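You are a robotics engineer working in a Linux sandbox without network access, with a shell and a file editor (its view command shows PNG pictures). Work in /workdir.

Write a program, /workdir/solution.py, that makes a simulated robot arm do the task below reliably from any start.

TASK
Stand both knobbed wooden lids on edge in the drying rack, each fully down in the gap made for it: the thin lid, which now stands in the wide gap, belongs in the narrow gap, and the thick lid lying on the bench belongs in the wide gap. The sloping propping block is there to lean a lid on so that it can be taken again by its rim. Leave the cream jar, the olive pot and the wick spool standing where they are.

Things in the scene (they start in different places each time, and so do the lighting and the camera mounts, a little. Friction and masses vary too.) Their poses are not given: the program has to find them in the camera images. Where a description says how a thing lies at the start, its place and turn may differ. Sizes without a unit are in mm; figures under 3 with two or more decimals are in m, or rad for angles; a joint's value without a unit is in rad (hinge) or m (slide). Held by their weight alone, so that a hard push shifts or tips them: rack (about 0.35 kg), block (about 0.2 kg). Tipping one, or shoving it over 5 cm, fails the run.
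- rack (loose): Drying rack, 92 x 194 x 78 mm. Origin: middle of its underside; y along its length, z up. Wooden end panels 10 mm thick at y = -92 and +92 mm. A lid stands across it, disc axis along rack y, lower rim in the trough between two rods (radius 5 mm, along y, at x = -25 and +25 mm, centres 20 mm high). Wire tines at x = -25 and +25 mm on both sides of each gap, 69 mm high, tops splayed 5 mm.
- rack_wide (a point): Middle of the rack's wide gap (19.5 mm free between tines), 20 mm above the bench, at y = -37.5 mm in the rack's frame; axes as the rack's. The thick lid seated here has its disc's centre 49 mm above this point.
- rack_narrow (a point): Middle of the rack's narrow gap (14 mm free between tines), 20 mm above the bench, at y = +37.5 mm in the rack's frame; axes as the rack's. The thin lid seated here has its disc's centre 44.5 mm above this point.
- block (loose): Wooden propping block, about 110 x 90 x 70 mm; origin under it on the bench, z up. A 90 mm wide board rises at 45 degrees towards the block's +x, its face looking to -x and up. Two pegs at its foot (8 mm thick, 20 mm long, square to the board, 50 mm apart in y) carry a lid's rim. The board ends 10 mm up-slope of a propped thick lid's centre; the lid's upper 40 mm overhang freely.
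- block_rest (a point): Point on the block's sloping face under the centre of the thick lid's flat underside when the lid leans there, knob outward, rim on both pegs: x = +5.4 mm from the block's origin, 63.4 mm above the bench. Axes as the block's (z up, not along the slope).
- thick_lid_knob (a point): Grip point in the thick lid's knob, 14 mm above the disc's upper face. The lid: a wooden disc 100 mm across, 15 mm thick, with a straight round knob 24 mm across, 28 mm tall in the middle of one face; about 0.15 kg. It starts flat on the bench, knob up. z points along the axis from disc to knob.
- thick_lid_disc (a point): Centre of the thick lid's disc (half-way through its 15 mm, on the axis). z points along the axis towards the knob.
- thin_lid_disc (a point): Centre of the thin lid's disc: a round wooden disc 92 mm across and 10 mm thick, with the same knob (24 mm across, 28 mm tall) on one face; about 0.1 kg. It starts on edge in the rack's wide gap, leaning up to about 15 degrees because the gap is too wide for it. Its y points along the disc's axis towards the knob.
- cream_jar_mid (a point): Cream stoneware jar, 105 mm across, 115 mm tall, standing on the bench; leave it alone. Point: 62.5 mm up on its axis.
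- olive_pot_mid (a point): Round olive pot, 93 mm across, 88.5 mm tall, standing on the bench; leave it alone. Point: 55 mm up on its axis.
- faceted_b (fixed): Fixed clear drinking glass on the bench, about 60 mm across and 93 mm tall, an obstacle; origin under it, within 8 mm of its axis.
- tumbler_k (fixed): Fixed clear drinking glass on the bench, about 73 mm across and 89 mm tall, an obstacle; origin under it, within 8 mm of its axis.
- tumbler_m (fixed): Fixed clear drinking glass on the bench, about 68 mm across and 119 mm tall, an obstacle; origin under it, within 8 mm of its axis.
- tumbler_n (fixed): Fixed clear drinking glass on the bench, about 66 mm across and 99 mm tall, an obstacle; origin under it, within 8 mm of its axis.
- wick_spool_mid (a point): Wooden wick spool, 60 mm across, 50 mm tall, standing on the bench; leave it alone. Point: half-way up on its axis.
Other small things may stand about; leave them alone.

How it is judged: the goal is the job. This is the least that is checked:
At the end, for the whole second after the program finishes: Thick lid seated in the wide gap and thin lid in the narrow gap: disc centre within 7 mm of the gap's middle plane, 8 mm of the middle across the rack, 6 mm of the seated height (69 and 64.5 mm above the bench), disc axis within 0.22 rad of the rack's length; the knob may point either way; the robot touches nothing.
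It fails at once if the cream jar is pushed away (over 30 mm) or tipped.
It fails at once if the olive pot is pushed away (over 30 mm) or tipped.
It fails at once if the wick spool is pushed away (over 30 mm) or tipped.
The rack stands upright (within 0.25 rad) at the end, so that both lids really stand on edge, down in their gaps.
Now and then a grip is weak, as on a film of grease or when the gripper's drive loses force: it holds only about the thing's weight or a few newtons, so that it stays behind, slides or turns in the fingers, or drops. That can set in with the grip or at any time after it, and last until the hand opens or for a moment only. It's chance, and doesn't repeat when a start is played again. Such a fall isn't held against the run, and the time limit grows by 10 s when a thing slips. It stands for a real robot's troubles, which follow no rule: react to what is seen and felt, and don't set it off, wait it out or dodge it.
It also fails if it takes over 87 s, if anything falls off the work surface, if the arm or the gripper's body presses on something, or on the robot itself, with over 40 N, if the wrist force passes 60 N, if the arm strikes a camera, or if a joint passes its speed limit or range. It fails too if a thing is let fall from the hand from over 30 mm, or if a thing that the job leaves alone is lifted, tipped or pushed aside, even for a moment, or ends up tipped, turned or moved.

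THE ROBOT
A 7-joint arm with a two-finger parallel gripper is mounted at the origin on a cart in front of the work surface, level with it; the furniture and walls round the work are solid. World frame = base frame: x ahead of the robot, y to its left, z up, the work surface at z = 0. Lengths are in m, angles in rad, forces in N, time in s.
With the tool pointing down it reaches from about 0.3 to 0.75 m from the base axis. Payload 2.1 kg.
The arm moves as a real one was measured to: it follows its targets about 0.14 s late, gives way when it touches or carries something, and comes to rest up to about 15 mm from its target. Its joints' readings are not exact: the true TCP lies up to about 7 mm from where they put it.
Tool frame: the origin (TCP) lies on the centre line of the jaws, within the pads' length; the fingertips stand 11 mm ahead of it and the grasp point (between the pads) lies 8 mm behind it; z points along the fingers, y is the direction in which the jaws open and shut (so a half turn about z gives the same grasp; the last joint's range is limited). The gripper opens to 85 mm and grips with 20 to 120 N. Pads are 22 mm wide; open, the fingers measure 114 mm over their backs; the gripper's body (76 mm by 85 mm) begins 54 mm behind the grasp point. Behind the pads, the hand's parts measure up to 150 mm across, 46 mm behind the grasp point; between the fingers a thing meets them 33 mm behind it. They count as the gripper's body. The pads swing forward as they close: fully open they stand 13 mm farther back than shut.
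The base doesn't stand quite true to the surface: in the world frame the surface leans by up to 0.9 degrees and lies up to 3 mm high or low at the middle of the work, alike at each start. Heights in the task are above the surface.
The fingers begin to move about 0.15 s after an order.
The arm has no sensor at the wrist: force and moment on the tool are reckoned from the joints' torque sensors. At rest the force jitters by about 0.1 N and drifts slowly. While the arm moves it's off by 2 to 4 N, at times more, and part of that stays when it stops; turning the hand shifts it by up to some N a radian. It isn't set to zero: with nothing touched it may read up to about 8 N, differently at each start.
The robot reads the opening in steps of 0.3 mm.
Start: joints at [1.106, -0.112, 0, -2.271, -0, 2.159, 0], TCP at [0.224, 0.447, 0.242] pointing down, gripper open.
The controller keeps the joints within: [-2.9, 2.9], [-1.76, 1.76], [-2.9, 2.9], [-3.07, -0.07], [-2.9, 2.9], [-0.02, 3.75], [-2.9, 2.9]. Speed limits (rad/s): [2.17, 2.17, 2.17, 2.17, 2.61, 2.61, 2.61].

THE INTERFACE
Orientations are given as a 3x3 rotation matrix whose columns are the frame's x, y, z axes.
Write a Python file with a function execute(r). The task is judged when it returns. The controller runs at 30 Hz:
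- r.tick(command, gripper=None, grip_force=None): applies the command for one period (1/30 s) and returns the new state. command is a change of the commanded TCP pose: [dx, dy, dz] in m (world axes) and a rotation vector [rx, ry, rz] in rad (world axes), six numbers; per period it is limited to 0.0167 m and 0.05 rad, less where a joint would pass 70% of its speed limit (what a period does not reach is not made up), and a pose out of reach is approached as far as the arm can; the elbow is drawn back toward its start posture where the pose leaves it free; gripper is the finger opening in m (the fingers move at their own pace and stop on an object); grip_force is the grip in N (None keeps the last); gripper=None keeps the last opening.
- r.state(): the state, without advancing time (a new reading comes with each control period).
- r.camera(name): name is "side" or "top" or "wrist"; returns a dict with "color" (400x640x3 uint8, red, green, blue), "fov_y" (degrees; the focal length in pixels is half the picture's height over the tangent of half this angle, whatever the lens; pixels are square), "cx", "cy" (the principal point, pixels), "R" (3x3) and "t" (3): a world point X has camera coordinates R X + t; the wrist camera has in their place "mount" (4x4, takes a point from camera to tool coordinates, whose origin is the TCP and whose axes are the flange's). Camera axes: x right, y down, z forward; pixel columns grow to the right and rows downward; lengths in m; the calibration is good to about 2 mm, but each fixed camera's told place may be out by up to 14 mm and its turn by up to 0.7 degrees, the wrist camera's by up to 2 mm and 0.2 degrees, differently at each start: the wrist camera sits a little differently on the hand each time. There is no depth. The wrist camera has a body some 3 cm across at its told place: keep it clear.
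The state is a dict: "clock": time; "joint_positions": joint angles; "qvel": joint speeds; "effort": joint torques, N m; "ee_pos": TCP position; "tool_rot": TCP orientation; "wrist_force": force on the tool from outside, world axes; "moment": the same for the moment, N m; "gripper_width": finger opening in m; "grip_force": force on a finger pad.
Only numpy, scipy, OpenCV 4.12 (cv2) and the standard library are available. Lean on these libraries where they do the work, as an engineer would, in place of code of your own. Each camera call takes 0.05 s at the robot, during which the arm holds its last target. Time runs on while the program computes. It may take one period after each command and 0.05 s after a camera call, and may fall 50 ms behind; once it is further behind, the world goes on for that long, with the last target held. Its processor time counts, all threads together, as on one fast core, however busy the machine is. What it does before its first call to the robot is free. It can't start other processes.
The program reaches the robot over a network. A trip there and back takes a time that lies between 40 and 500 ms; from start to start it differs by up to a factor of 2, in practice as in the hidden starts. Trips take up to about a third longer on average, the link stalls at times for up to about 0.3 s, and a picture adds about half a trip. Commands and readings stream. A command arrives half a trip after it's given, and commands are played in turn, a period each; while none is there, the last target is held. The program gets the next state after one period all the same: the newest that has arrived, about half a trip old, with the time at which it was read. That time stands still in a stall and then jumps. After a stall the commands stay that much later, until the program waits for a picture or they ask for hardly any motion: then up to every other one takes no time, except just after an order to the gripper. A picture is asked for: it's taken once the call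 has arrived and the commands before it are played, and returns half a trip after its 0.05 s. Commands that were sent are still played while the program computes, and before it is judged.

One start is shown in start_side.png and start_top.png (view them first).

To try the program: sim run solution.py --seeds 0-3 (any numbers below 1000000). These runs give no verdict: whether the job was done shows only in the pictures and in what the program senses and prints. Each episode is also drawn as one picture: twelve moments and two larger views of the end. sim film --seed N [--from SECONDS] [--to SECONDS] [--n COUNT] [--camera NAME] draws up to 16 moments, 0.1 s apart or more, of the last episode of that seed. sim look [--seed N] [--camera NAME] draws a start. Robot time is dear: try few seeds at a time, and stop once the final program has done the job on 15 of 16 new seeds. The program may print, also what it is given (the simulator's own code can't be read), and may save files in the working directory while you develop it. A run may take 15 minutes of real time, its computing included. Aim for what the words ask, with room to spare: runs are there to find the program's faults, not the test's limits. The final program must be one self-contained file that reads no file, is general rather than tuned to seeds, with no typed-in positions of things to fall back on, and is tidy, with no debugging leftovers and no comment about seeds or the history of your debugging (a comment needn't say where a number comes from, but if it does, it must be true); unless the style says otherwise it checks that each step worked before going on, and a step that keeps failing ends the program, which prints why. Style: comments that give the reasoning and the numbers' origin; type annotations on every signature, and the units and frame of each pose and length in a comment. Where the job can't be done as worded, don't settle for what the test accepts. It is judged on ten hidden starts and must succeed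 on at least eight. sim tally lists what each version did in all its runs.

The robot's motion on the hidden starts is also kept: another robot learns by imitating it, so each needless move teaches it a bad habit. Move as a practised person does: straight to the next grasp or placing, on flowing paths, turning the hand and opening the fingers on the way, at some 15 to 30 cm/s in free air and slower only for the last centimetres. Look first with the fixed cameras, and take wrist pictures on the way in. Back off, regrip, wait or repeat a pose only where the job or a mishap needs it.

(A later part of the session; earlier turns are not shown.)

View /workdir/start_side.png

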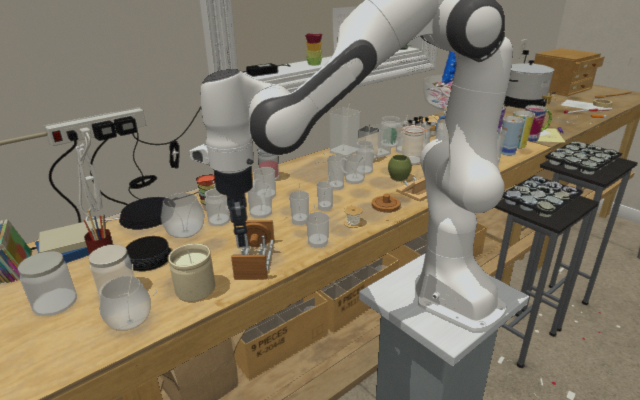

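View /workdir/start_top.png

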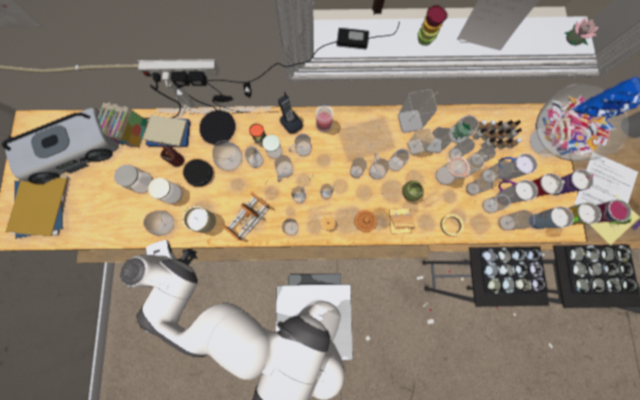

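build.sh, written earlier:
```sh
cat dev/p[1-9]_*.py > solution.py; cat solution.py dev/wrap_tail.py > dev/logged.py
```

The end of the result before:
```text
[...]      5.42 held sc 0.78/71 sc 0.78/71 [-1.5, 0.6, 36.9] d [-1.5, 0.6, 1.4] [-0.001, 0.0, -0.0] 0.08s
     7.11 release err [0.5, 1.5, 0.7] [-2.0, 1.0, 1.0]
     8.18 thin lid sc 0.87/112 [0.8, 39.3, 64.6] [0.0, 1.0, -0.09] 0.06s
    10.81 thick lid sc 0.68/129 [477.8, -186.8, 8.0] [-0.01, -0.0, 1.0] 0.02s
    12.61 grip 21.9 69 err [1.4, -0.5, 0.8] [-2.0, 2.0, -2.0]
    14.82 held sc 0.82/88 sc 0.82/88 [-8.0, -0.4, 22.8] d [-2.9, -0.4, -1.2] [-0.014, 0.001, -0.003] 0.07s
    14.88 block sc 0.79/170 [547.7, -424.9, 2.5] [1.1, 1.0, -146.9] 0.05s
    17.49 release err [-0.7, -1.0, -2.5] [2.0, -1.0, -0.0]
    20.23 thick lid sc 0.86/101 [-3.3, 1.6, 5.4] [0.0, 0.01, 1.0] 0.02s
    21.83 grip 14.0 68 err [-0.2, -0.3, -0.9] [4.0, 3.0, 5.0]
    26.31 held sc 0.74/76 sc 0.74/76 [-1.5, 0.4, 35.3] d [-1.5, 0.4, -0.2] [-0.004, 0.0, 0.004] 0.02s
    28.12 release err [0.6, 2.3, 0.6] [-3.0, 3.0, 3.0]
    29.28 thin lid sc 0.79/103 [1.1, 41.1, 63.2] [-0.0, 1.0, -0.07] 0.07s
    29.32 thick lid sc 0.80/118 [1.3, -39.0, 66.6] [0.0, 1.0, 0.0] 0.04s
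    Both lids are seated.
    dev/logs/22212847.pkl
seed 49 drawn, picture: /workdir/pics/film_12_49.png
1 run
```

```bash
cd /workdir && ls . dev pics && cat solution.py
```

```bash
cd /workdir && cat dev/wrap_tail.py dev/build.sh; sim tally
```

```text
.:
dev
pics
solution.py
start_side.png
start_top.png

dev:
a.png
b.png
build.sh
cal.py
common.py
fit2.py
fits.pkl
kin.py
layouts.pkl
logged.py
logs
mktops.py
mock.py
old
p1_geom.py
p2_things.py
p3_vision.py
p4_arm.py
p5_job.py
plant.npy
plant.py
show.py
survey.py
survey_1799219051610.pkl
survey_1799219052378.pkl
tops.pkl
tspot.py
ttop.py
tune.py
tw.py
v.py
w0.png
w1.png
wrap_tail.py

pics:
film_11_6.png
film_11_7.png
film_11_8.png
film_12_49.png
film_2_0.png
film_2_1.png
film_4_0.png
film_4_1.png
film_8_2.png
film_8_3.png
film_8_4.png
film_8_5.png
look_1.png
look_10.png
look_11.png
look_12.png
look_13.png
look_14.png
look_15.png
look_16.png
look_17.png
look_18.png
look_19.png
look_2.png
look_20.png
look_21.png
look_22.png
look_23.png
look_24.png
look_25.png
look_26.png
look_27.png
look_28.png
look_29.png
look_3.png
look_30.png
look_31.png
look_32.png
look_33.png
look_34.png
look_35.png
look_36.png
look_37.png
look_38.png
look_39.png
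look_4.png
look_40.png
look_41.png
look_42.png
look_43.png
look_44.png
look_45.png
look_46.png
look_47.png
look_48.png
look_49.png
look_5.png
look_50.png
look_51.png
look_52.png
look_53.png
look_54.png
look_55.png
look_56.png
look_57.png
look_58.png
look_59.png
look_6.png
look_60.png
look_61.png
look_62.png
look_7.png
look_8.png
look_9.png
part_0_0.png
part_1_0.png
"""Stand two knobbed lids on edge in their gaps of a drying rack.

The top camera gives a rough layout. Each grasp and placing is then measured with the wrist
camera on the way in, by fitting the edges of a solid model to the picture. The thin lid is
taken by its rim and moved to the narrow gap. The thick lid is taken by its knob, leant on the
block, taken again by its rim and stood in the wide gap. A lid that slips is looked for and
taken again in whatever way suits how it has come to lie.

Units are m, rad, s and N. A pose is a 4x4 matrix from a thing's frame to the world (robot
base) frame, unless its comment names another frame.
"""
from __future__ import annotations

from collections import deque
from contextlib import suppress
from dataclasses import dataclass, field
from itertools import product
from typing import Any, Callable, Sequence

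import cv2
import numpy as np
from scipy.spatial import ConvexHull
from scipy.spatial.transform import Rotation

Array = np.ndarray
Vector = Array | Sequence[float]
UP = np.array([0.0, 0.0, 1.0])

cv2.setNumThreads(1)  # All threads' time is charged, so more of them gain nothing.


class Mishap(Exception):
    """A step did not work; the message says how that showed."""

    def __init__(self, message: str, missing: Lid | None = None) -> None:
        """missing is the lid that has to be looked for, if it isn't the one being handled."""
        super().__init__(message)
        self.missing = missing


# ---------------------------------------------------------------------------------- geometry

def make_pose(place: Vector = (0, 0, 0), turn: Vector = (0, 0, 0)) -> Array:
    """Pose from a place (m) and a rotation vector (rad), both in the parent frame."""
    pose = np.eye(4)
    pose[:3, :3] = cv2.Rodrigues(np.array(turn, float))[0]
    pose[:3, 3] = place
    return pose


def axes_pose(place: Vector, z_axis: Vector, y_hint: Vector) -> Array:
    """Pose at a place (m) with the given z axis and its y axis as near y_hint as can be."""
    z = unit(z_axis)
    x = unit(np.cross(y_hint, z))
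    pose = make_pose(place)
    pose[:3, :3] = np.column_stack([x, np.cross(z, x), z])
    return pose


def axis_pose(place: Vector, z_axis: Vector) -> Array:
    """Pose of a round thing, for which only the place (m) and the z axis matter."""
    return axes_pose(place, z_axis, np.eye(3)[np.argmin(np.abs(z_axis))])


def shifted(pose: Array, by: Vector) -> Array:
    """The pose moved by a vector (m) given in its parent frame."""
    return make_pose(by) @ pose


def carry_points(pose: Array, points: Array) -> Array:
    """Points (m) taken from the pose's own frame to its parent frame."""
    return points @ pose[:3, :3].T + pose[:3, 3]


def difference(to: Array, start: Array) -> Array:
    """Shift (m) and rotation vector (rad), in world axes, that take one pose to another."""
    turn = Rotation.from_matrix(to[:3, :3] @ start[:3, :3].T).as_rotvec()
    return np.concatenate([to[:3, 3] - start[:3, 3], turn])


def displaced(pose: Array, by: Array) -> Array:
    """The pose after a shift (m) and a turn (rad) about its own origin, in world axes."""
    moved = make_pose(turn=by[3:]) @ pose
    moved[:3, 3] = pose[:3, 3] + by[:3]
    return moved


def unit(vector: Vector) -> Array:
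    """The vector, or each row of an array, scaled to length 1."""
    return vector / np.maximum(np.linalg.norm(vector, axis=-1, keepdims=True), 1e-12)


def grid(*axes: Vector) -> Array:
    """All combinations of the axes' values, one to a row."""
    return np.stack(np.meshgrid(*axes, indexing="ij"), -1).reshape(-1, len(axes)).astype(float)


# ------------------------------------------------------------------------------ solid models

RED, PLAIN, METAL = 1.0, 0.0, -1.0  # Redder than the bench, like it, and greyer than it.


@dataclass
class Shape:
    """Convex solids with points along their edges, in m, in the thing's own frame."""
    points: Array  # (n, 3)
    tangents: Array  # (n, 3) direction of the edge at each point
    normals: Array  # (n, 2, 3) of the two faces that meet there
    sharp: Array  # (n,) a true corner, not a facet's border on a round surface
    tone: Array  # (n,) RED, PLAIN or METAL
    planes: Array  # (m, 4) faces: normal . point + offset < 0 inside
    counts: Array  # (solids,) how many of the faces belong to each solid
    sizes: Array  # (solids,) how many of the points do


def prism(outline: Array, length: float, pose: Array, tone: float) -> Shape:
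    """A convex anticlockwise outline (m, in the pose's xy) drawn out evenly along its z."""
    sides = len(outline)
    corners = np.column_stack([outline, np.zeros(sides)])
    runs = np.roll(corners, -1, 0) - corners
    outward = unit(np.cross(runs, UP))
    rows = []
    for i in range(sides):
        for start, run, face, sharp in (
                (corners[i] + UP * length / 2, runs[i], UP, True),
                (corners[i] - UP * length / 2, runs[i], -UP, True),
                (corners[i] - UP * length / 2, UP * length, outward[i - 1], sides <= 6)):
            count = round(np.linalg.norm(run) / 0.005)  # A point about every 5 mm.
            rows += [(start + run * (k + 0.5) / count, unit(run), (outward[i], face), sharp)
                     for k in range(count)]
    points, tangents, normals, sharp = map(np.array, zip(*rows))
    planes = np.vstack([np.column_stack([outward, -np.sum(outward * corners, 1)]),
                        [[0, 0, 1, -length / 2], [0, 0, -1, -length / 2]]])
    turn = pose[:3, :3].T
    return Shape(carry_points(pose, points), tangents @ turn, normals @ turn, sharp,
                 np.full(len(points), tone), planes @ np.linalg.inv(pose),
                 np.array([sides + 2]), np.array([len(points)]))


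def box(size: Vector, pose: Array, tone: float) -> Shape:
    """A box (m) centred on the pose."""
    outline = np.array([[1, 1], [-1, 1], [-1, -1], [1, -1]]) * np.array(size[:2]) / 2
    return prism(outline, size[2], pose, tone)


def rod(start: Vector, end: Vector, radius: float, tone: float, sides: int = 12) -> Shape:
    """A round bar between two points (m)."""
    angles = np.arange(sides) * 2 * np.pi / sides
    run = np.subtract(end, start)
    return prism(radius * np.column_stack([np.cos(angles), np.sin(angles)]),
                 np.linalg.norm(run), axis_pose(start + run / 2, run), tone)


def marking(radius: float, height: float) -> Shape:
    """A circle (m) drawn on an upward face. It has no body, so it goes last in a union."""
    angles = np.arange(30) * 2 * np.pi / 30
    outward = np.column_stack([np.cos(angles), np.sin(angles), np.zeros(30)])
    none = np.zeros(0, int)
    return Shape(radius * outward + UP * height, np.cross(UP, outward), np.tile(UP, (30, 2, 1)),
                 np.ones(30, bool), np.full(30, PLAIN), np.zeros((0, 4)), none, none)


def union(parts: Sequence[Shape]) -> Shape:
    """Several shapes in the same frame as one."""
    return Shape(*(np.concatenate(values) for values in zip(*(vars(p).values() for p in parts))))


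def hidden(shape: Shape, eye: Array, points: Array) -> Array:
    """Which points the shape hides from the eye; all in m, in the shape's frame."""
    planes = shape.planes.astype(np.float32)
    # The solids are shrunk by 0.4 mm, so that they don't hide their own edges.
    at_point = planes[:, :3] @ points.T.astype(np.float32) + planes[:, 3:] + 0.0004
    at_eye = planes[:, :3] @ eye[:, None].astype(np.float32) + planes[:, 3:]
    with np.errstate(divide="ignore", invalid="ignore"):
        crossing = at_point / (at_point - at_eye)  # Share of the way to the eye.
    firsts = np.cumsum(shape.counts) - shape.counts
    enters = np.where(at_point > 0, np.where(at_eye > 0, 2, crossing), 0)
    leaves = np.where(at_eye > 0, crossing, 1)
    return (np.maximum.reduceat(enters, firsts) < np.minimum.reduceat(leaves, firsts)).any(0)


# ------------------------------------------------------------------- the things and the hand
# Sizes are the task's, unless marked as measured; those were measured in wrist pictures.

KNOB_RADIUS, KNOB_HEIGHT = 0.012, 0.028
TINE_TOP = 0.069  # Above the bench.
BLOCK_REST = np.array([0.0054, 0.0, 0.0634])  # Block frame.
UP_SLOPE, OFF_SLOPE = unit([1.0, 0.0, 1.0]), unit([-1.0, 0.0, 1.0])  # Block frame.
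FINGERTIP = 0.011  # Ahead of the TCP when shut.
PAD_HALF_WIDTH = 0.011


@dataclass(eq=False)
class Lid:
    """A lid and its gap. Its frame: origin in the disc's centre, z towards the knob."""
    name: str
    radius: float
    thickness: float
    gap_y: float  # Middle of its gap, rack frame.
    gap_width: float
    seat_z: float  # Height of its centre when seated, rack frame.
    pose: Array = field(default_factory=make_pose)  # Where it was last seen or put.

    def __post_init__(self) -> None:
        face = UP * self.thickness / 2
        # The disc's edges are rounded, so it looks 0.4 mm smaller in radius (measured).
        self.shape = union([rod(-face, face, self.radius - 0.0004, RED, 60),
                            rod(face, face + UP * KNOB_HEIGHT, KNOB_RADIUS, RED, 20)])
        # The knob's side has a dark groove (measured), which tells the two faces apart.
        self.grooved = union([self.shape, *(marking(self.radius - inset, self.thickness / 2)
                                            for inset in (0.0113, 0.0141))])

    def on_block(self) -> Array:
        """Its pose in the block's frame when it leans there, rim on both pegs."""
        centre = (BLOCK_REST + UP_SLOPE * (above_pegs(self.radius) - above_pegs(0.05))
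                  + OFF_SLOPE * self.thickness / 2)
        return axes_pose(centre, OFF_SLOPE, (0, 1, 0))


def above_pegs(radius: float) -> float:
    """How far up-slope (m) of the 8 mm pegs, 50 mm apart, a disc's centre comes to rest."""
    return float(np.sqrt((radius + 0.004) ** 2 - 0.025 ** 2))


def rack_shape(lids: Sequence[Lid]) -> Shape:
    """The rack, in its own frame. The outer rods and the tines' gauge and bend are measured."""
    parts = []
    for side in (-1, 1):
        # The panels' edges are rounded, so they look 1 mm smaller than they are.
        parts.append(box((0.091, 0.009, 0.078), make_pose((0, side * 0.092, 0.039)), RED))
        for x, z, radius in ((0.025, 0.020, 0.005), (0.0405, 0.0087, 0.004)):
            parts.append(rod((side * x, -0.087, z), (side * x, 0.087, z), radius, METAL))
        for lid, way in product(lids, (-1, 1)):
            x, y = side * 0.025, lid.gap_y + way * (lid.gap_width / 2 + 0.003)
            parts.append(rod((x, y, 0.020), (x, y, 0.057), 0.0032, METAL, 8))
            parts.append(rod((x, y, 0.057), (x, y + way * 0.005, TINE_TOP), 0.0032, METAL, 8))
    return union(parts)


def block_shape() -> Shape:
    """The block, in its own frame. Its base, post and board are measured."""
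    board_middle = BLOCK_REST - UP_SLOPE * 0.034 - OFF_SLOPE * 0.005
    parts = [box((0.109, 0.089, 0.011), make_pose((-0.0125, 0, 0.0055)), PLAIN),
             box((0.012, 0.070, 0.046), make_pose((0.006, 0, 0.033)), PLAIN),
             box((0.085, 0.087, 0.010), axes_pose(board_middle, OFF_SLOPE, (0, 1, 0)), PLAIN)]
    for y in (-0.025, 0.025):
        root = BLOCK_REST - UP_SLOPE * above_pegs(0.05) + (0, y, 0)
        parts.append(rod(root, root + OFF_SLOPE * 0.022, 0.004, METAL))
    return union(parts)


def hand_shape(opening: float) -> Shape:
    """What the hand hides from the wrist camera at an opening (m), in the tool frame.

    The outlines (y, z) are drawn a little outside the fingers as that camera sees them.
    """
    inner = opening / 2
    tip = FINGERTIP + 0.001 - 0.013 * (opening / 0.085) ** 2.5  # The pads swing back on an arc.
    knuckle = 0.06 + 0.4 * inner
    pad = [(inner - 0.002, tip), (inner + 0.009, tip), (inner + 0.016, tip - 0.017),
           (inner + 0.016, tip - 0.041), (inner - 0.002, tip - 0.041)]
    links = [(inner, tip - 0.043), (inner + 0.032, tip - 0.040), (knuckle, -0.07),
             (knuckle, -0.09), (0.008, -0.09)]
    parts = [box((0.060, 0.085, 0.070), make_pose((0, 0, -0.115)), PLAIN)]
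    for side, (outline, width) in product((-1, 1), ((pad, 0.024), (links, 0.034))):
        corners = np.array(outline) * (side, 1)
        parts.append(prism(corners[ConvexHull(corners).vertices], width,
                           axes_pose((0, 0, 0), (1, 0, 0), UP), PLAIN))
    return union(parts)


# Points (m, tool frame) on the bulky parts of the half-open hand: the links, the body, and the
# wrist camera's housing.
HAND_POINTS = np.vstack([grid((-0.018, 0.018), (-0.045, 0.045), [-0.025]),
                         grid((-0.018, 0.018), (-0.070, 0, 0.070), [-0.054]),
                         grid((-0.038, 0.038), (-0.042, 0, 0.042), (-0.062, -0.1, -0.14)),
                         grid((-0.104, -0.068), (-0.040, -0.004), [-0.113, -0.149])])


# ------------------------------------------------------------------------------------ vision

Placed = tuple[Shape, Array]  # A shape and its pose.


@dataclass
class Fit:
    """A fitted pose, the share of its visible edges that the picture shows, and their count."""
    pose: Array
    score: float
    count: int

    @property
    def good(self) -> bool:
        """Whether enough edges match to act on the pose."""
        return self.score > 0.5 and self.count > 25


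class View:
    """A picture with its camera's pose, in which the edges of shapes are looked for."""

    def __init__(self, picture: dict[str, Any], camera: Array, cover: Sequence[Placed] = ()) -> None:
        """camera is the camera's pose; cover is what stands in the way in all of the picture."""
        self.colour = picture["color"].astype(np.float32)
        self.size = np.array(self.colour.shape[1::-1])
< truncated lines 425-1140 >
...om it, and its height with a margin.
        obstacles = [(self.map.clearance(points), CLEAR_HEIGHT)]
        strikes = heights < 0.015
        for pose, half_size, top, load in ((self.rack, (0.046, 0.097), 0.078, 0.045),
                                           (self.block, (0.055, 0.045), 0.065, 0.010)):
            outside = (np.abs(carry_points(np.linalg.inv(pose), points)[..., :2]) - half_size).max(-1)
            obstacles.append((outside, top + load))
            strikes |= (outside < 0) & (heights < top)
        # Coming within 25 mm of one counts the more, the farther below its top the hand is.
        # The spool has the bench's colour and isn't on the map, so it may be anywhere.
        depths = [np.clip(1 - away / 0.025, 0, 1) * (top - heights) for away, top in obstacles]
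        intrusion = np.max([*depths, 0.5 * (0.06 - heights)], 0).clip(0).max(2).sum(1)
        costs = route_costs(self.arm.joints, routes) + 250 * intrusion + fines + 100 * strikes.any((1, 2))
        self.costs=costs,intrusion
        if costs.min() > 50:  # Ordinary routes cost 5 to 25.
            raise Mishap("the hand has no clear way to the lid")
        return int(costs.argmin())

    def travel_to(self, hover: Array) -> None:
        """Take the empty hand to a tool pose, over whatever stands between."""
        here, height = self.arm.target, CLEAR_HEIGHT + 0.025
        legs = [(hover, FAST)]
        if np.linalg.norm((hover - here)[:2, 3]) > 0.08:
            legs[:0] = [(raised_to(pose, height), FAST) for pose in (here, hover) if pose[2, 3] < height - 0.005]
        self.arm.move(*legs)

    def close_in(self, grasp: Array, width: float, lid: Lid) -> None:
        """Go in along the fingers to the tool pose, and grip something of that width (m)."""
        if not self.arm.feel_way((backed_off(grasp, 0.035), BRISK), (backed_off(grasp, 0.012), 0.1),
                                 (grasp, SLOW), limit=10.0):
            raise Mishap(f"the fingers struck something on the way to the {lid.name}")
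        self.last_grasp = grasp
        self.arm.grip(width)

    # The steps.

    def prop(self, lid: Lid) -> None:
        """Take a flat-lying lid by its knob and lean it on the block."""
        def placing(held: Array) -> Array:  # The camera goes up-slope, where it is safe.
            return self.block @ lid.on_block() @ np.linalg.inv(held)

        # A grasp that leans one way halves the lean needed the other way at the block, where
        # the arm is near the end of its reach and the glasses stand close.
        options = list(product(np.arange(-9, 9) * np.pi / 9, (0.2, 0.35, 0.5, 0.62)))
        grasps = [knob_grasp(lid, *option) for option in options]
        places = [placing(in_hand(lid.pose, grasp, (0, 1, 0))) for grasp in grasps]
        height = CLEAR_HEIGHT + 0.06  # The tilted rim hangs 60 mm below the TCP.
        option = options[self.best_route([(backed_off(grasp, 0.035), grasp, raised_to(place, height), place)
                                          for grasp, place in zip(grasps, places)])]
        self.arm.opening = 0.044
        self.travel_to(raised_to(knob_grasp(lid, *option), CLEAR_HEIGHT + 0.02))
        self.measure_lid(self.arm.look()[0], lid)
        grasp = knob_grasp(lid, *option)
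        self.close_in(grasp, 2 * KNOB_RADIUS, lid)
        held = in_hand(lid.pose, grasp, (0, 1, 0))

        # The lid hides what is under it, so the block is measured from 15 cm to one side. The
        # hand has by then tilted only so far (0.2 rad) that the camera looks straight down.
        aside = np.copysign(0.15, self.block[:3, 1] @ (grasp - self.block)[:3, 3])
        lookout = self.block @ axes_pose((-0.01, aside, height), (np.sin(0.2), 0, -np.cos(0.2)), (0, 1, 0))
        self.arm.move((shifted(grasp, UP * 0.04), BRISK),
                      (blended(grasp, lookout, 0.25, (*grasp[:2, 3], height - 0.02)), FAST),
                      (lookout, FAST), blend=0.55)
        view, tool = self.arm.look()
        planned, held = held, self.measure_held(view, tool, lid, held, by_rim=False)
        if held[:3, 2] @ planned[:3, 2] < np.cos(0.3):
            self.set_down(lid, held, (grasp @ planned)[:3, 3])
            raise Mishap(f"the {lid.name} swung in the fingers")
        self.measure_block(view, lid)

        # Lowered plumb, the lid meets the board and the pegs together.
        place = placing(held)
        self.arm.move((raised_to(place, height - 0.01), FAST), (shifted(place, UP * 0.04), FAST))
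        self.arm.lower_onto(place)
        lid.pose = self.block @ lid.on_block()
        self.arm.release(0.044)

    def set_down(self, lid: Lid, held: Array, centre: Array) -> None:
        """Lay a lid held by its knob (pose in the tool frame) flat at a world point (m)."""
        flat = axes_pose(centre, UP, self.arm.target[:3, 1])
        place = flat @ np.linalg.inv(held)
        self.arm.move((raised_to(place, CLEAR_HEIGHT + 0.05), FAST), (shifted(place, UP * 0.04), FAST))
        self.arm.lower_onto(place)
        lid.pose = flat
        self.arm.release(0.044)

    def take_by_rim(self, lid: Lid) -> tuple[Array, float]:
        """Grip a standing or leaning lid by its rim.

        Returns its pose in the tool frame, and which way (+-1, rack y) its knob is to point.
        """
        def as_gripped() -> Array:
            # In a gap the closing jaws stand the lid upright, which leaves it play both ways.
            gap = self.gap_holding(lid)
            return self.seat(lid, gap, self.knob_way(lid.pose)) if gap else lid.pose

        in_gap = self.gap_holding(lid) is not None
        options = list(product((-1, 1), [0], [self.knob_way(lid.pose)]) if in_gap else
                       product((-1, 1), (-0.4, -0.2, 0, 0.2, 0.4), (-1, 1)))
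        routes = []
        for side, swing, way in options:
            grasp = rim_grasp(as_gripped(), side, swing)
            seated = self.seat(lid, lid, way) @ np.linalg.inv(in_hand(as_gripped(), grasp, -UP))
            routes.append((backed_off(grasp, 0.055), grasp, self.lifted(lid, grasp, seated),
                           shifted(seated, UP * 0.1)))
        # A grasp off the top of the rim brings the fingers nearer to the block's board.
        side, swing, way = options[self.best_route(routes, [2 * abs(o[1]) for o in options])]

        grasp = rim_grasp(as_gripped(), side, swing)
        # In the wide gap the thin lid's rim leans up to 25 mm from the middle.
        self.arm.opening = 0.068 if in_gap else 0.044
        if self.is_propped(lid) and np.linalg.norm((self.arm.target - lid.pose)[:3, 3]) < 0.05:
            # Straight from the knob: back off it, then swing round over the top of the rim.
            off_knob, hover = backed_off(self.arm.target, 0.04), backed_off(grasp, 0.055)
            over = lid.pose[:3, 3] + self.block[:3, :3] @ (0.065 * UP_SLOPE + 0.06 * OFF_SLOPE)
            self.arm.move((off_knob, BRISK), (blended(off_knob, hover, 0.55, over), FAST), (hover, FAST))
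        else:
            self.travel_to(backed_off(grasp, 0.085))
        self.measure_lid(self.arm.look()[0], lid)
        grasp = rim_grasp(as_gripped(), side, swing)
        self.close_in(grasp, lid.thickness, lid)
        return in_hand(as_gripped(), grasp, -UP), self.knob_way(lid.pose) if in_gap else way

    @staticmethod
    def lifted(lid: Lid, grasp: Array, seated: Array) -> Array:
        """Tool pose above a rim grasp, where the hanging lid clears everything on the bench."""
        return blended(grasp, seated, 0.25, (*grasp[:2, 3], CLEAR_HEIGHT + RIM_GRIP + lid.radius))

    def insert(self, lid: Lid, held: Array, way: float) -> None:
        """Carry a lid held by its rim to its gap, stand it there and let go."""
        def seating() -> Array:
            return self.seat(lid, lid, way) @ np.linalg.inv(held)

        here = self.arm.target
        hover = shifted(seating(), UP * 0.065)  # The rim is then 20 mm above the tines.
        if self.gap_holding(lid):
            self.arm.move((shifted(here, UP * 0.07), BRISK), (hover, BRISK))
        else:
            top = self.lifted(lid, here, hover)
            self.arm.move((shifted(here, UP * 0.04), BRISK), (top, FAST),
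                          (raised_to(hover, top[2, 3] + 0.01), FAST), (hover, BRISK), blend=0.55)
        for _ in range(3):
            view, tool = self.arm.look()
            held = self.measure_held(view, tool, lid, held, by_rim=True)
            self.measure_rack(view)
            seated = seating()
            self.arm.feel_way((shifted(seated, UP * 0.052), SLOW), (shifted(seated, -UP * 0.001), SLOW), limit=6.0)
            # Stopped by a tine's top, the lid would be some 40 mm high.
            if (self.arm.pose - seated)[2, 3] < 0.022:
                break
            print(f"The {lid.name} caught on the tines.")
            self.arm.move((shifted(seated, UP * 0.07), BRISK))
        else:
            raise Mishap(f"the {lid.name} does not go into its gap")
        lid.pose = self.seat(lid, lid, way)
        self.arm.release(0.045)
        self.arm.move((shifted(self.arm.target, UP * 0.07), BRISK))
        view, _ = self.arm.look()
        for other in list(filter(self.is_seated, self.lids)):
            self.measure_lid(view, other)
            if not self.is_seated(other):
                raise Mishap(f"the {other.name} is not seated", other)

    def stow(self, lid: Lid) -> None:
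        """Bring a lid to its gap from wherever it is."""
        if lid.pose[2, 2] > 0.85:  # Too flat to get a finger under its rim.
            self.prop(lid)
        self.insert(lid, *self.take_by_rim(lid))

    # Recovering.

    def spot(self, view: View, lid: Lid) -> bool:
        """Look for a lid that may lie anyhow; if it is found, update its pose."""
        things = [(self.rack_shape, self.rack), (self.block_shape, self.block),
                  *((other.shape, other.pose) for other in self.lids if other is not lid)]
        red = view.red_wood(things)
        count, labels, stats, middles = cv2.connectedComponentsWithStats(red)
        # Axes spread evenly over the sphere, some 20 degrees apart.
        rises = np.linspace(-1, 1, 100)
        turns = np.arange(100) * np.pi * (3 - np.sqrt(5))
        axes = np.column_stack([np.sqrt(1 - rises ** 2) * np.cos(turns),
                                np.sqrt(1 - rises ** 2) * np.sin(turns), rises])
        for label in sorted(range(1, count), key=lambda i: -stats[i, cv2.CC_STAT_AREA])[:3]:
            ray = view.ray(middles[label])
            spot = view.eye - ray * view.eye[2] / min(ray[2], -0.01)  # On the bench.
            if np.linalg.norm(spot) > 0.8 or stats[label, cv2.CC_STAT_AREA] < 400:
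                continue
            # It lies on the bench or on something up to a glass's height.
            along = np.outer(np.array((0.01, 0.03, 0.05, 0.07, 0.1)) / ray[2], ray)
            middle = spot + along[2]
            shifts = (along[:, None] - along[2] + level_shifts(0.02, 0.005)).reshape(-1, 3)
            finds = view.search(lid.shape, [axis_pose(middle, axis) for axis in axes], shifts, blur=3.0)
            fits = []
            for find, flip in product(finds[:10], (0, np.pi)):
                guess = view.refine(lid.grooved, find.pose @ make_pose(turn=(flip, 0, 0)), LOOSE, things)
                fits.append(view.refine(lid.grooved, guess.pose, LOOSE, things))
            # The best pose matches the most edges, and also accounts for the red patch.
            shares = [np.mean(view.silhouette(lid.shape, fit.pose)[labels == label]) for fit in fits]
            ranks = [(fit.score - 0.35) * fit.count * share ** 3 for fit, share in zip(fits, shares)]
            self.dbg=sorted(zip(ranks,shares,fits),key=lambda x:-x[0])
            if fits and fits[np.argmax(ranks)].good and max(ranks) > 15:
                lid.pose = fits[np.argmax(ranks)].pose
                return True
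        return False

    def search_for(self, lid: Lid) -> None:
        """Rise and look for the lid, first where the hand is and then along the bench."""
        self.arm.opening = 0.085  # Wide open, the fingers hide least.
        here = self.arm.target
        legs = [(backed_off(here, 0.04), BRISK)] if here[2, 3] < CLEAR_HEIGHT else []
        # From 0.26 m up, a picture spans 0.7 m along the tool's y but only 0.3 m across it.
        x, y = here[:2, 3]
        lookouts = [axes_pose((x, y, 0.26), -UP, here[:3, 1])]
        lookouts += [axes_pose((0.52, along, 0.3), -UP, (0, -1, 0)) for along in np.copysign(0.25, (y, -y))]
        for lookout in lookouts:
            self.arm.move(*legs, (lookout, FAST))
            legs = []
            view, _ = self.arm.look()
            if np.linalg.norm((self.rack - lookout)[:2, 3]) < 0.15:
                # In a gap it may blend with the panel behind it, so the gaps are tried first.
                taken = [self.gap_holding(other) for other in self.lids if other is not lid]
                for gap in (gap for gap in self.lids if gap not in taken):
                    lid.pose = self.seat(lid, gap, 1)
                    with suppress(Mishap):
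                        self.measure_lid(view, lid)
                        return
            if self.spot(view, lid):
                return
        raise Mishap(f"the {lid.name} is nowhere to be seen")

    def recover(self, lid: Lid, mishap: Mishap) -> None:
        """Let go of whatever the fingers have caught, and find the lid again if it has moved."""
        width = self.arm.state["gripper_width"]
        if self.arm.opening < width - 0.002:
            self.arm.release(width + 0.015)
        # A lid lost just above its grasp has most likely stayed behind; the next look tells.
        away = np.abs((self.arm.pose - self.last_grasp)[:3, 3])
        if mishap.missing or np.any(away > (0.015, 0.015, 0.08)):
            self.search_for(mishap.missing or lid)

    def run(self) -> None:
        """Seat both lids, the thin one first, since it starts in the thick one's gap."""
        mishaps = 0
        while waiting := [lid for lid in self.lids if not self.is_seated(lid)]:
            try:
                self.stow(waiting[0])
            except Mishap as mishap:
                mishaps += 1
                # With a lid still in the fingers, letting go could drop it.
                if self.arm.gripped or mishaps > MOST_MISHAPS:
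                    raise
                print(f"Mishap at {self.arm.state['clock']:.1f} s: {mishap}.")
                self.recover(waiting[0], mishap)


def execute(r: Any) -> None:
    """Do the job with the robot r, or print why it could not be done."""
    thin = Lid("thin lid", 0.046, 0.010, gap_y=0.0375, gap_width=0.014, seat_z=0.0645)
    thick = Lid("thick lid", 0.050, 0.015, gap_y=-0.0375, gap_width=0.0195, seat_z=0.069)
    try:
        Job(r, thin, thick, rack_shape([thin, thick]), block_shape()).run()
    except Mishap as mishap:
        print(f"Giving up: {mishap}.")
    else:
        print("Both lids are seated.")
```

```text

# ---- dev logging wrapper
import pickle as _pk, time as _tm
_exec = execute
FAULT = None
def execute(r):
    L=dict(ticks=[],pics=[],fits=[],ev=[]);cur={}
    class R:
        def state(s): return r.state()
        def tick(s,c,g=None,f=None):
            if FAULT: g=FAULT(cur['arm'],g,L)
            st=r.tick(c,g,f);a=cur['arm'];L['ticks'].append((np.array(c),g,st,a.target.copy(),a.trim.copy(),a.joints[0].copy()));return st
        def camera(s,n):
            a=r.state();c=r.camera(n);L['pics'].append((n,c,r.state(),a,len(L['ticks'])));return c
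    i0=Arm.__init__
    def init(s,x): i0(s,x);cur['arm']=s
    Arm.__init__=init
    l0=View.locate
    def loc(s,shape,*a,**k):
        f=l0(s,shape,*a,**k);L['fits'].append((len(L['pics'])-1,len(shape.points),f.pose,f.score,f.count,s.camera));return f
    View.locate=loc
    mm=lambda v:np.round(np.array(v)*1e3,1).tolist()
    def say(*a): print('%5.2f'%r.state()['clock'],*a)
    def wrap(cls,name,after):
        f=getattr(cls,name)
        def g(s,*a,**k):
            t=_tm.process_time();o=f(s,*a,**k);L['ev'].append((name,len(L['ticks'])));after(s,o,a,_tm.process_time()-t);return o
        setattr(cls,name,g)
    sc=lambda k=-1:'sc %.2f/%d'%L['fits'][k][3:5]
    eul=lambda T:np.degrees(Rotation.from_matrix(T[:3,:3]).as_euler('xyz')).round(1).tolist()
    def lidinfo(s,o,a,t):
        l=a[1];Q=np.linalg.inv(s.rack if s.gap_holding(l) else s.block@l.on_block() if s.is_propped(l) else np.eye(4))@l.pose;say(l.name,sc(),mm(Q[:3,3]),Q[:3,2].round(2).tolist(),'%.2fs'%t)
    wrap(Job,'measure_rack',lambda s,o,a,t:say('rack',sc(),mm(s.rack[:3,3]),eul(s.rack),'%.2fs'%t))
    wrap(Job,'measure_block',lambda s,o,a,t:say('block',sc(),mm(s.block[:3,3]),eul(s.block),'%.2fs'%t))
    wrap(Job,'measure_lid',lidinfo)
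    wrap(Job,'measure_held',lambda s,o,a,t:say('held',sc(-2),sc(),mm(o[:3,3]),'d',mm((o-a[3])[:3,3]),(o-a[3])[:3,2].round(3).tolist(),'%.2fs'%t))
    wrap(Job,'spot',lambda s,o,a,t:say('spot',o,mm(a[1].pose[:3,3]),a[1].pose[:3,2].round(2).tolist(),'%.2fs'%t))
    def err(s):
        d=difference(s.pose,s.target);R=s.target[:3,:3];return 'err',mm(d[:3]@R),np.round(d[3:]@R*1e3).tolist()
    wrap(Arm,'grip',lambda s,o,a,t:say('grip',mm(s.state['gripper_width']),round(s.state['grip_force']),*err(s)))
    wrap(Arm,'release',lambda s,o,a,t:say('release',*err(s)))
    wrap(Arm,'feel_way',lambda s,o,a,t:o or say('CONTACT'))
    try: _exec(R())
    finally:
        fn=f'dev/logs/{int(_tm.time()*1000)%10**8}.pkl';_pk.dump(L,open(fn,'wb'));print(fn)
cat dev/p[1-9]_*.py > solution.py; cat solution.py dev/wrap_tail.py > dev/logged.py
version 1, dev/survey.py: 2 runs, on seeds 0-1; peak wrist force 1 N, highest fall 0 mm, largest shift of a thing to be left alone 0 mm
version 2, dev/logged.py: 2 runs, on seeds 0-1; peak wrist force 34 N, highest fall 4 mm, largest shift of a thing to be left alone 69 mm
version 3, dev/logged.py: 4 runs, on seeds 2-5; peak wrist force 11 N, highest fall 0 mm, largest shift of a thing to be left alone 4 mm
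version 4, dev/logged.py: 4 runs, on seeds 6-8,49; peak wrist force 8 N, highest fall 0 mm, largest shift of a thing to be left alone 2 mm
The program as it stands hasn't run.
```

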